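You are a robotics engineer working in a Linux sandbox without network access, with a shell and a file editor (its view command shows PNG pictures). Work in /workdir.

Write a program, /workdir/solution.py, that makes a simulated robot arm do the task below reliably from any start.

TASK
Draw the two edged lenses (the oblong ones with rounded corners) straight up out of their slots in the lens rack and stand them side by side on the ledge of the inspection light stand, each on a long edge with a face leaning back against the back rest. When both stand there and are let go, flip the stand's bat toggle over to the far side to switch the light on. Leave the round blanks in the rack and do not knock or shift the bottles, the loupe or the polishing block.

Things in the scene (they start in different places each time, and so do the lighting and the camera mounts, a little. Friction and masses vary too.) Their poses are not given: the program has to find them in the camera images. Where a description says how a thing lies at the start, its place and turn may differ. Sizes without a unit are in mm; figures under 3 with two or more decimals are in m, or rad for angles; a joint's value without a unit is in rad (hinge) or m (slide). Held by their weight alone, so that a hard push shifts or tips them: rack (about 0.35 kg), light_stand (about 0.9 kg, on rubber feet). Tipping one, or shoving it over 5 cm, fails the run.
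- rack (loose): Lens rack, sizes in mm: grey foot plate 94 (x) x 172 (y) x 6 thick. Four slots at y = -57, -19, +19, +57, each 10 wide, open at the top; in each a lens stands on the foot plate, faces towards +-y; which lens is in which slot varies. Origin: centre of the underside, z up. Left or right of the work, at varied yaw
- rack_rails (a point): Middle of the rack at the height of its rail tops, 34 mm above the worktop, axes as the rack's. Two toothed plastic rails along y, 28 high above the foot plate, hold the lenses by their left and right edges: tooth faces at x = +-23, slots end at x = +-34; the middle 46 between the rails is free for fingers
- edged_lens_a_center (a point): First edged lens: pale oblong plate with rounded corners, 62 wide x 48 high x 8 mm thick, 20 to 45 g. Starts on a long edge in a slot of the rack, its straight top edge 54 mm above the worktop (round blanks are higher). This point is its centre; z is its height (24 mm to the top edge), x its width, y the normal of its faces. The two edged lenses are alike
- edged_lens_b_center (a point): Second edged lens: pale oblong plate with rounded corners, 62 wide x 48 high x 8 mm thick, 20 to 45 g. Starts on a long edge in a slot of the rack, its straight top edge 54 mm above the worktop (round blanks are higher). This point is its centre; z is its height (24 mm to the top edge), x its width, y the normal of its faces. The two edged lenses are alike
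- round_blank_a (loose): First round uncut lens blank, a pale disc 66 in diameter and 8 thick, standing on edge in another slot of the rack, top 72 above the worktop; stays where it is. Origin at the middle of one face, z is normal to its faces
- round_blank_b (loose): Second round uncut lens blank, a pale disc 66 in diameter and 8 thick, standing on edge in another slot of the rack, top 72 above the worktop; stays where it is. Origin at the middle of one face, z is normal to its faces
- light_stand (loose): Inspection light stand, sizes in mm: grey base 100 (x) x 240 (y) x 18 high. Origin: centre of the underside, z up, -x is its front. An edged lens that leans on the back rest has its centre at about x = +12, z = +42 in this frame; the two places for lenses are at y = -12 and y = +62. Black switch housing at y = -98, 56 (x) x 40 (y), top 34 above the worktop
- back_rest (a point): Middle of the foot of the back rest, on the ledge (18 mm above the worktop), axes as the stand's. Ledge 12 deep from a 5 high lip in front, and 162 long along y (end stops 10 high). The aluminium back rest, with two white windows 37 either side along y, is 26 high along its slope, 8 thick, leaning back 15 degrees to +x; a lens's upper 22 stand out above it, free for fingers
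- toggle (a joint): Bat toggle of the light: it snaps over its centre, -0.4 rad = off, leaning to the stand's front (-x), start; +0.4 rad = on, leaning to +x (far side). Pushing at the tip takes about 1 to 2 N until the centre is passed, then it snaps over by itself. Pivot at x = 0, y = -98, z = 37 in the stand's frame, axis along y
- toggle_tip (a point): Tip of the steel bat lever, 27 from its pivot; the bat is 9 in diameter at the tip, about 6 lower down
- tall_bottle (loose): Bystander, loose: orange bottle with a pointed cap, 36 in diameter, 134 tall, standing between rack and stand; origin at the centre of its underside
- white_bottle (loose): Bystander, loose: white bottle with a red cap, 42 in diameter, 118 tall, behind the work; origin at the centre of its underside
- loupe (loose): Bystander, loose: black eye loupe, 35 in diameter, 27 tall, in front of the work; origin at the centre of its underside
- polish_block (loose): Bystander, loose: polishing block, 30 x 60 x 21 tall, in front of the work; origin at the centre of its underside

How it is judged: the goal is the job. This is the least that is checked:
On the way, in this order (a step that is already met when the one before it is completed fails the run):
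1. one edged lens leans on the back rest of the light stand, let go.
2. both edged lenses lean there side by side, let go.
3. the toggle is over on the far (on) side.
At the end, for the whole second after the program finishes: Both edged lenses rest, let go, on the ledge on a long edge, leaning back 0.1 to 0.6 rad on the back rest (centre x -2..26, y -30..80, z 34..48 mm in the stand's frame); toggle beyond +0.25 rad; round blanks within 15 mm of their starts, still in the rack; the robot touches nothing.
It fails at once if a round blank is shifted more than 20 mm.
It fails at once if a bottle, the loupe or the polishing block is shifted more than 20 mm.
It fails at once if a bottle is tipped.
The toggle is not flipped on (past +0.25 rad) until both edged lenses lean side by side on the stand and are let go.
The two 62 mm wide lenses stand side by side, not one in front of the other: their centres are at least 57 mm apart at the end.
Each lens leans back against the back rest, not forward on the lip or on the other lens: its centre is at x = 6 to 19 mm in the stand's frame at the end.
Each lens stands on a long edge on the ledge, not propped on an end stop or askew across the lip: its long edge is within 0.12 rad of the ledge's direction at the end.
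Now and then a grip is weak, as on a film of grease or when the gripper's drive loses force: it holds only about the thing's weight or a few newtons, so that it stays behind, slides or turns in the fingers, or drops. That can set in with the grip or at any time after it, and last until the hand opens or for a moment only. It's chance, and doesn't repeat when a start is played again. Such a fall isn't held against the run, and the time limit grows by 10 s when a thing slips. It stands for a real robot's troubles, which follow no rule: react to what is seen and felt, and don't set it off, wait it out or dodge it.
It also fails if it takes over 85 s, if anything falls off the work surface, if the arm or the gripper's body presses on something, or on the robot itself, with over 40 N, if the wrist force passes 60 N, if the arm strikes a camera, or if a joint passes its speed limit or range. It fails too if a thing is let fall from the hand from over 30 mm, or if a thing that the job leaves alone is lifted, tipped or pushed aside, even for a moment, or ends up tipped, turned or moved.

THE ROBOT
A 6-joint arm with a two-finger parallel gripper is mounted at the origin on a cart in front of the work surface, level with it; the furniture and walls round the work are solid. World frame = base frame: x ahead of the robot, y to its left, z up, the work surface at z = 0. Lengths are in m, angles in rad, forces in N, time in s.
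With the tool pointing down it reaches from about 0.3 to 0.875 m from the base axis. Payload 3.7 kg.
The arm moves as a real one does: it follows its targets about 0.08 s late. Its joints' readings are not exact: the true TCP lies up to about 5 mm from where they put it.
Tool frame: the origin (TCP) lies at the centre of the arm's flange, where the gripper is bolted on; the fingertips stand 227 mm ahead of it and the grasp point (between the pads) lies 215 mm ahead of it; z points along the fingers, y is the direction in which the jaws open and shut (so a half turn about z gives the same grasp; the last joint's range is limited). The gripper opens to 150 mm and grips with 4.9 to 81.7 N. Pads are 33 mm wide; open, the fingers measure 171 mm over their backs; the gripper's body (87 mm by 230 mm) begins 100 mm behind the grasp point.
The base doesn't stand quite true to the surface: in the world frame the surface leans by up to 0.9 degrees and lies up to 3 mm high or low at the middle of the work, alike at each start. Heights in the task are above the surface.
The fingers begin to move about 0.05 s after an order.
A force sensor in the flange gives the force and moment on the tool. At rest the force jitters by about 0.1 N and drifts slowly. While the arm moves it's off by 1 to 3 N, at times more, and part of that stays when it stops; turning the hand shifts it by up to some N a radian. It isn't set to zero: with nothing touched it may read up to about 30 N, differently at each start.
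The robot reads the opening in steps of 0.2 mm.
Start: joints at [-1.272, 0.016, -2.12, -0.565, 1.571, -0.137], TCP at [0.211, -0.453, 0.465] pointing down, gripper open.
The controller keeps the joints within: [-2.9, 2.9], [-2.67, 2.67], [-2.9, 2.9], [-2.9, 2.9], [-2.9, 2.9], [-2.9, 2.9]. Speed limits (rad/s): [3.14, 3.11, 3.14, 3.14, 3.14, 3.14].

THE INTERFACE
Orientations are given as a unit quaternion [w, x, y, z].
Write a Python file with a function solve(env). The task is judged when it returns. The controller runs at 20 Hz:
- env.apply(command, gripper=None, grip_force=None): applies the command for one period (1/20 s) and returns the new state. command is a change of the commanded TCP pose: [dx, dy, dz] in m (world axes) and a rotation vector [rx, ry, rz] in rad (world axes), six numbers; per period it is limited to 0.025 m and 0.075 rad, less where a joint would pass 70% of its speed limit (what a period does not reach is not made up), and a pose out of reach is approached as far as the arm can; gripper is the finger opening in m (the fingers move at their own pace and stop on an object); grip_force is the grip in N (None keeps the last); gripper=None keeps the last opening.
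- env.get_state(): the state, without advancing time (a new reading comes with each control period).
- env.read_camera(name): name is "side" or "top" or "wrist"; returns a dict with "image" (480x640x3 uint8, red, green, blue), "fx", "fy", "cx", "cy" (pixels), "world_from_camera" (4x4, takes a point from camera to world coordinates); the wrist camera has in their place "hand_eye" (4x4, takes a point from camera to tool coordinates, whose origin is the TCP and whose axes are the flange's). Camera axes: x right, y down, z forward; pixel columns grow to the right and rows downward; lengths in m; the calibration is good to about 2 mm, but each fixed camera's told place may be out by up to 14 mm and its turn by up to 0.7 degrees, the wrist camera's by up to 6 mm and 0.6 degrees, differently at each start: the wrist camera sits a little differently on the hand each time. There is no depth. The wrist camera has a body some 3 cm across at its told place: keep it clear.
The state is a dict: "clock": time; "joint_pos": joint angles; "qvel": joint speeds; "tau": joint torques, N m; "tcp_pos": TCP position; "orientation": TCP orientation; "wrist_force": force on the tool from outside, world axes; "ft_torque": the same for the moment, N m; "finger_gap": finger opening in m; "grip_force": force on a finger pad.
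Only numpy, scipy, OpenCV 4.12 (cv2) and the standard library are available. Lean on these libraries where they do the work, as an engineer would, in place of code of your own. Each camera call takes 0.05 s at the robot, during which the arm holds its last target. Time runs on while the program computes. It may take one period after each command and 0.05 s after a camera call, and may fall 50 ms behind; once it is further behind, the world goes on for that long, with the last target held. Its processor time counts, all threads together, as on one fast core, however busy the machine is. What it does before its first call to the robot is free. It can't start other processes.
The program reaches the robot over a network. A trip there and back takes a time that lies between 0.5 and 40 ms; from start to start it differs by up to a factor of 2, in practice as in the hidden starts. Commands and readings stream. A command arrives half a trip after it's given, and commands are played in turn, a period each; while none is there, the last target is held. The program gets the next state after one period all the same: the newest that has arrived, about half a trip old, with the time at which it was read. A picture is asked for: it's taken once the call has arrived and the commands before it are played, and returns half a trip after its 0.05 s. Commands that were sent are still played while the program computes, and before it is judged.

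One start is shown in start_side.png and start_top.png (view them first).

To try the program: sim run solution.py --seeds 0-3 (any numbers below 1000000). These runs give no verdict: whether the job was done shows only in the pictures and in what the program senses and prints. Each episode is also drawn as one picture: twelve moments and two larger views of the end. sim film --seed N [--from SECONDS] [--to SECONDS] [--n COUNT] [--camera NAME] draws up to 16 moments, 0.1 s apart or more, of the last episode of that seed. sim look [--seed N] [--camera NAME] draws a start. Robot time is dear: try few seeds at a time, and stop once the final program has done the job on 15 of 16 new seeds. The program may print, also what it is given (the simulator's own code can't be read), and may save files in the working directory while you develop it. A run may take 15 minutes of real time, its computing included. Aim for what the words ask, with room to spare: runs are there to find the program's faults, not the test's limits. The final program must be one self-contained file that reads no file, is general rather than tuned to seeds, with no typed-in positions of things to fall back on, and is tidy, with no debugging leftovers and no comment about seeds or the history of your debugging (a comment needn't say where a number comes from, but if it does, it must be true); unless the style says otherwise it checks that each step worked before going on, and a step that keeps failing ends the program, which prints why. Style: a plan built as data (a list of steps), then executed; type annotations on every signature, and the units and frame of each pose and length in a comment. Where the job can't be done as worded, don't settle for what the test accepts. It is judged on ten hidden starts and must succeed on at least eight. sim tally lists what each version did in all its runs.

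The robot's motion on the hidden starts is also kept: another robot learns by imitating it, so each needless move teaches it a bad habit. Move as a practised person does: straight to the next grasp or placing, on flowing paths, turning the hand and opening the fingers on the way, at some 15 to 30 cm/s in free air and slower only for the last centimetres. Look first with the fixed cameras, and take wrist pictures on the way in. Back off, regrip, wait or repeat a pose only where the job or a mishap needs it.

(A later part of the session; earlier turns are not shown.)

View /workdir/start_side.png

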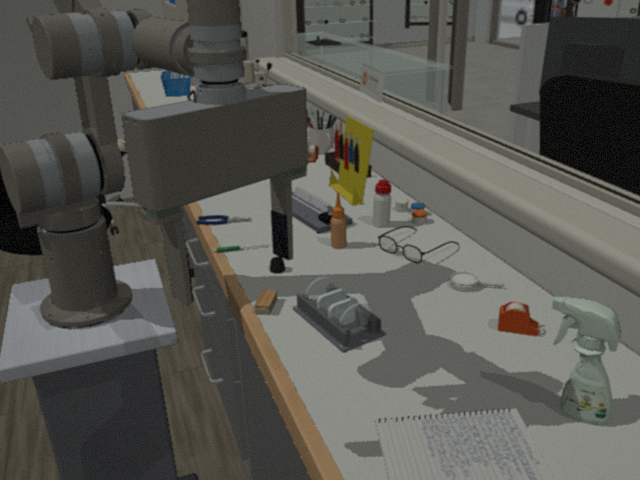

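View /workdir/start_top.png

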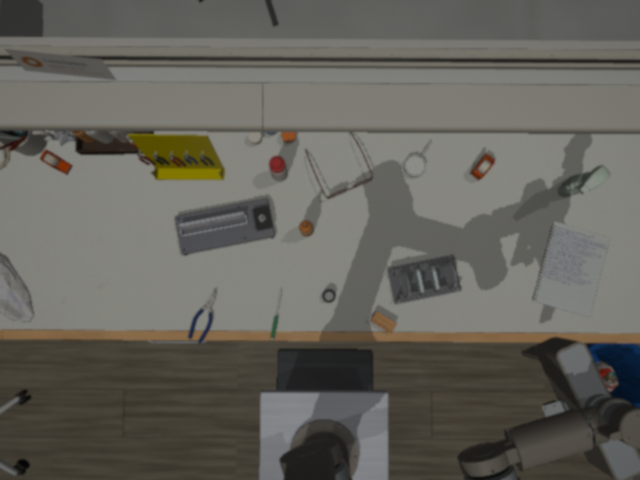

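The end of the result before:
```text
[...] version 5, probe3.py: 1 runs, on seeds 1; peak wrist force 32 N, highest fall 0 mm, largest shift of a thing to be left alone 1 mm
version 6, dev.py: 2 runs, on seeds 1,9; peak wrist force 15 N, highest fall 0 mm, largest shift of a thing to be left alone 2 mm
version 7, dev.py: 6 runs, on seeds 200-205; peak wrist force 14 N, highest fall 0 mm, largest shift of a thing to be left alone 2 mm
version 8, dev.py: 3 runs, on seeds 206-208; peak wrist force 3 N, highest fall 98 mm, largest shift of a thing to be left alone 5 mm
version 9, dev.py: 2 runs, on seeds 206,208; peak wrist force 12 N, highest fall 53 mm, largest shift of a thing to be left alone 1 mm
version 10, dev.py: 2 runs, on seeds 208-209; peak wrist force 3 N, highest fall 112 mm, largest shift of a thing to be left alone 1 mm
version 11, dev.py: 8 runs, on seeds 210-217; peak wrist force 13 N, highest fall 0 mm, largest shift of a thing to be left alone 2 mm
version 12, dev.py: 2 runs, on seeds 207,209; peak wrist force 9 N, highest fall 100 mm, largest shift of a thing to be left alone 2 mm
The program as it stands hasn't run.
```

```bash
cd /workdir && sed -n '786,915p' solution.py; sed -n 274,282p solution.py; cat t16.py show.py t15.py; ls data pics | head -120
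```

View /workdir/pics/film_32_207.png

View /workdir/pics/film_33_209.png

```text
            raise StepFailed("it is not seen leaning on the back rest")
        del self.merit[self.slot]
        self.placed.append(place)
        self.stand.shape.append(box((-34, 34), (-21, 5), (-24, 25), frame=on_ledge(place)))

    def switch_on(self) -> None:
        """Push the toggle over with the back of the closed fingers, and check."""
        arm, stand = self.arm, self.stand
        across = pose(turn=(0, 0, np.pi / 2))
        stand_hand = across @ arm.slanted(stand.pose @ across, (-SLANT, 0, 0))

        def at_toggle(x: float, z: float) -> Array:
            """Hand in the world with the fingertips at x, z (m, stand frame) in the bat's plane."""
            return stand.pose @ pose((x, TOGGLE[1], z)) @ stand_hand

        arm.opening = 0.0
        arm.glide(at_toggle(-0.034, 0.085), FAST)
        arm.follow(left=0.3)
        arm.glide(at_toggle(-0.034, 0.05), 0.15, ramp=0.25)
        arm.follow(left=0.15)
        arm.glide(at_toggle(-0.0105, 0.05), 0.05, ramp=0.2)
        arm.follow()
        arm.glide(at_toggle(-0.028, 0.095), 0.2, ramp=0.3)
        arm.follow()
        picture = self.locate(stand)
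        ball = TOGGLE + 0.0225 * np.array([np.sin(0.4), 0, np.cos(0.4)])  # its centre when on
        if ball_match(picture, moved(stand.pose, ball), 0.0045) < 0.4:
            raise StepFailed("the toggle is not over")


# ---------------------------------------------------------------- mishaps

FLAT = pose(turn=(np.pi / 2, 0, 0))  # a lens lying flat, in a frame with z up and x along its width
ON_END = pose((0, 0, 0.007), (0, np.pi / 2, 0))  # a lens on a short edge, in the frame of an upright one
ACROSS = pose(turn=(0, 0, np.pi / 2))
# The hand in a lens's frame, at 45 degrees to its face and with a corner of each pad on a short edge.
END_GRIP = pose((0, 0.0085, -0.0055), (-np.pi / 4, 0, 0)) @ ACROSS @ DOWN


class Obstacles:
    """Points (m, world) on what a hand low over the worktop has to keep off."""

    def __init__(self, top: Picture, things: Sequence[Thing]) -> None:
        logs = np.log(top.colour.astype(np.float32) + 10)
        clouds = []
        for height in (0.01, 0.03, 0.06, 0.1, 0.135):  # m
            view, to_world = top.plan(logs, pose((0.5, 0, height)), 0.005, 220)
            view -= np.median(view[80:140], axis=(0, 1))
            colour, level = np.ptp(view, axis=2), view.mean(axis=2)
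            thin_dark = cv2.morphologyEx(level, cv2.MORPH_BLACKHAT, np.ones((4, 4))) > 0.3
            found = colour > 0.8 if height > 0.03 else (colour > 0.35) | thin_dark
            rows, columns = np.nonzero(found)
            clouds.append(np.c_[columns, rows, np.ones(len(rows))] @ to_world[:3].T)
        cloud = np.vstack(clouds)
        modelled = np.any([thing.under(cloud) for thing in things], axis=0)
        self.clutter = cloud[(cloud[:, 0] > 0.25) & ~modelled]
        clouds = [self.clutter]
        for thing in things:
            for block in thing.shape:
                counts = 2 + (norm(block.cube[:3, :2], axis=0) / 0.004).astype(int)
                lid = list(itertools.product(*(np.linspace(-1, 1, count) for count in counts), [1]))
                clouds.append(moved(thing.pose @ block.cube, lid))
        self.points = np.vstack(clouds)

    def clearance(self, world_hand: Array, opening: float) -> float:
        """Distance (m) from a hand at an opening (m), and what it holds, to the nearest point."""
        points = abs(moved(inv(world_hand @ inv(TOOL_HAND)), self.points))
        blocks = (((0.017, opening / 2 + 0.011), 0.115, FINGERTIP),  # half x and y, from z, to z (m)
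                  ((0.03, 0.115), 0.0, 0.115), ((0.09, 0.045), 0.0, 0.04))
        return min(norm(np.maximum(np.c_[points[:, :2] - half, low - points[:, 2], points[:, 2] - high], 0),
                        axis=1).min() for half, low, high in blocks)


class Rescue:
    """Finds a lens that went astray and gets it back to a stage of the plan."""

    def __init__(self, job: Job, place: float) -> None:
        self.job, self.arm = job, job.arm
        self.place = place  # m, stand y that the lens is meant for

    @cached_property
    def obstacles(self) -> Obstacles:
        """The rack, the stand and whatever else the top camera showed."""
        return Obstacles(self.job.top, (self.job.rack, self.job.stand))

    def worktop(self, x: float, y: float, yaw: float) -> Array:
        """A frame on the worktop at x, y (m, world), turned by `yaw` (rad)."""
        start, end = self.job.rack.pose[:3, 3], self.job.stand.pose[:3, 3]
        share = ((x, y) - start[:2]) @ (end - start)[:2] / norm((end - start)[:2]) ** 2
        return pose((x, y, start[2] + share * (end[2] - start[2])), (0, 0, yaw))

    def run(self) -> str:
        """Look for the lens, nearest place first; return the stage it is at in the end."""
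        job, here = self.job, self.arm.goal
        looks = [(norm((job.rack.pose @ in_slot(job.slot) - here)[:2, 3]), self.look_in_rack),
                 (norm((job.stand.pose @ on_ledge(self.place) - here)[:2, 3]), self.look_on_ledge),
                 (0.06, partial(self.look_on_worktop, here))]
        for _, look in sorted(looks, key=lambda pair: pair[0]):
            if stage := look():
                return stage
        raise LensLost("the lens is not in its slot, on the ledge or flat on the worktop")

    def look_in_rack(self) -> str | None:
        """The lens's stage, if it stands in its slot."""
        job, arm = self.job, self.arm
        lens = job.rack.pose @ in_slot(job.slot)
        arm.cross_to(lens @ arm.slanted(lens, (0, -SLANT, 0)), TRAVEL)
        arm.follow()
        picture = job.locate(job.rack)
        return "in rack" if rim_match(picture, job.rack.pose @ in_slot(job.slot)) > 0.5 else None

    def look_on_ledge(self) -> str | None:
        """The lens's stage, if it is on the ledge; unless it leans where it should, take it again."""
        job, arm, stand = self.job, self.arm, self.job.stand
        middle = stand.pose @ on_ledge(0.025)
        arm.cross_to(middle @ pose((0, 0.1, 0)) @ arm.slanted(middle, (-SLANT, 0, 0))
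                     @ pose((-0.04, 0, 0)), TRAVEL)
        arm.follow()
        picture = job.locate(stand)
        places = np.array([y for y in np.arange(-0.032, 0.083, 0.002)
                           if all(abs(y - other) > 0.05 for other in job.placed)])
        leaning = job.ledge_match(picture, places, LEANING)
        upright = job.ledge_match(picture, places, np.zeros(1))
        on_end = job.ledge_match(picture, places, np.r_[0, LEANING], ON_END)
        best = max(leaning, upright, on_end)
        score, found = best
        if score < LENS_FOUND:
            return None
        if best == leaning and abs(found - self.place) < PLACE_PLAY:
            return "leaning"
        left, middle, right = slope[:, :-2], slope[:, 1:-1], slope[:, 2:]
        merit = (middle >= left) & (middle > right) & (middle > 1.5)
        merit = merit * np.minimum(middle / (profile[:, 2:-2] + 10), 0.12)
        merit *= np.exp(-(offsets[2:-2] / reach) ** 2)
        best = np.arange(len(pixels)), merit.argmax(axis=1)
        bend = np.minimum((left - 2 * middle + right)[best], -1e-6)
        offset = offsets[2:-2][best[1]] + np.clip(0.25 * (left - right)[best] / bend, -0.25, 0.25)
        weight = (merit[best] > 0) * np.minimum(middle[best] / 5, 1)
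        return pixels + offset[:, None] * across, across, weight
import pickle,glob,time
from solution import *
class E:
    def get_state(s): return dict(tcp_pos=[.5,0,.4],orientation=[0,1,0,0],finger_gap=0,joint_pos=np.zeros(6))
out=[]
for r,k in (('9218_78829',5),('7371_41143',4),('4550_67440',-1),('4058_16944',3),('1899_12641',3),('2979_9644',3)):
    D=pickle.load(open(f'data/r_{r}.pkl','rb'));j=Job(E());j.rack.pose=D['rack'];j.stand.pose=D['stand']
    t=D['shots'][0][3];j.top=Picture(t,t['world_from_camera']);e0=D['ev'][1];
    old=find_slab(j.top,RACK[0],np.array([heading(D['rack'])]),avoid=D['stand']);j.top.world_camera=pose((*(D['rack']-old)[:2,3],0))@j.top.world_camera
    e=D['ev'][k];p=Picture(D['shots'][e['k']][3],e['wc']);p.clear=e['clear'].astype('f')
    pl=np.arange(-.032,.083,.002)
    print(r,np.round([j.ledge_match(p,pl,LEANING),j.ledge_match(p,pl,[0]),j.ledge_match(p,pl,np.r_[0,LEANING],ON_END)],3).tolist())
    R=Rescue(j,.062);j.snap=lambda:p;j.arm.cross_to=lambda*a:0;t0=time.time();l=R.find_flat(e['wc']);t1=time.time()
    j.arm.hand=D['stand']@DOWN;sp=R.free_spot();print('t',t1-t0,time.time()-t1,len(R.obstacles.points),sp[:3,3],R.room_at(sp))
    if l is not None: print('lying',l[:3,3],heading(l))
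    im=j.top.colour[...,::-1].copy();im=cv2.resize(im,None,fx=2,fy=2);C=inv(j.top.world_camera);P=R.obstacles.points;P=P[np.argsort(P[:,2])]
    for u,z in zip(j.top.project(moved(C,P*(1,1,0))),P[:,2]): cv2.circle(im,(u*2).astype(int),1,(0,0,255) if z>.09 else (255,0,0),-1)
    cv2.circle(im,(j.top.project(moved(C,sp[:3,3]))*2).astype(int),20,(0,255,0),2);out.append(im[200:760,180:1100])
cv2.imwrite('m.png',np.vstack([np.hstack(out[i:i+2]) for i in (0,2,4)]))
import sys,pickle,cv2,numpy as np
from z import zoom
D=pickle.load(open(f'data/r_{sys.argv[1]}.pkl','rb'));ims=[]
for n,i,s,c in D['shots'][2:]:
    im=zoom(c['image'],(170,100,470,400),2,.7);cv2.putText(im,'%.2f'%s['clock'],(5,20),0,.7,(0,0,255),2);ims.append(im)
while len(ims)%4: ims.append(0*ims[0])
cv2.imwrite(sys.argv[2],cv2.resize(np.vstack([np.hstack(ims[i:i+4]) for i in range(0,len(ims),4)]),None,fx=.8,fy=.8,interpolation=cv2.INTER_AREA))
import pickle,glob
from solution import *
class E:
    def get_state(s): return dict(tcp_pos=[0,0,0],orientation=[1,0,0,0],finger_gap=0)
j=Job(E())
for f in sorted(glob.glob('data/r_*.pkl')):
    D=pickle.load(open(f,'rb'))
    if len(D['ev'])!=10 or 'clear' not in D['ev'][0]: continue
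    o=''
    for k,pl in ((5,.062),(8,-.012),(5,-.012),(4,-.012),(3,-.012)):
        e=D['ev'][k];p=Picture(D['shots'][e['k']][3],e['wc']);p.clear=e['clear'].astype('f');j.stand.pose=D['ev'][k+1]['stand'] if k<5 else e['stand']
        pls=pl+np.linspace(-.008,.008,9)
        o+='  %.2f/%.2f'%(j.ledge_match(p,pls,LEANING)[0],j.ledge_match(p,pls,[0])[0])
    print(f[7:],o)
data:
hookq
layouts.npy
p1_475.pkl
p1_537.pkl
p2_521.pkl
r_0941_96617.pkl
r_1866_12656.pkl
r_1866_22329.pkl
r_1899_12641.pkl
r_2249_42463.pkl
r_2702_34576.pkl
r_2922_58508.pkl
r_2979_9644.pkl
r_3319_87564.pkl
r_4046_95902.pkl
r_4058_16944.pkl
r_4229_14514.pkl
r_4550_30096.pkl
r_4550_67440.pkl
r_6642_48023.pkl
r_6909_58389.pkl
r_7371_41143.pkl
r_7371_72318.pkl
r_7970_98393.pkl
r_8925_10907.pkl
r_9122_87193.pkl
r_9156_8738.pkl
r_9181_52251.pkl
r_9218_74712.pkl
r_9218_78829.pkl
r_9218_92726.pkl
s0_0_8560.pkl
s0_1_90402.pkl

pics:
film_10_1.png
film_10_9.png
film_16_200.png
film_16_201.png
film_16_202.png
film_16_203.png
film_16_204.png
film_16_205.png
film_17_206.png
film_18_207.png
film_19_208.png
film_20_206.png
film_21_208.png
film_22_208.png
film_23_209.png
film_31_210.png
film_31_211.png
film_31_212.png
film_31_213.png
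film_31_214.png
film_31_215.png
film_31_216.png
film_31_217.png
film_32_207.png
film_33_209.png
film_4_0.png
film_4_2.png
film_5_3.png
film_7_0.png
film_7_1.png
film_8_1.png
look_1.png
look_10.png
look_11.png
look_12.png
look_13.png
look_14.png
look_15.png
look_16.png
look_17.png
look_18.png
look_19.png
look_2.png
look_20.png
look_21.png
look_22.png
look_23.png
look_24.png
look_25.png
look_26.png
look_27.png
look_28.png
look_29.png
look_3.png
look_30.png
look_31.png
look_32.png
look_33.png
look_34.png
look_35.png
look_36.png
look_37.png
look_38.png
look_39.png
look_4.png
look_40.png
look_41.png
look_42.png
look_43.png
look_44.png
look_45.png
look_46.png
look_47.png
look_48.png
look_49.png
look_5.png
look_50.png
look_51.png
look_52.png
look_53.png
look_54.png
look_55.png
look_56.png
look_57.png
```

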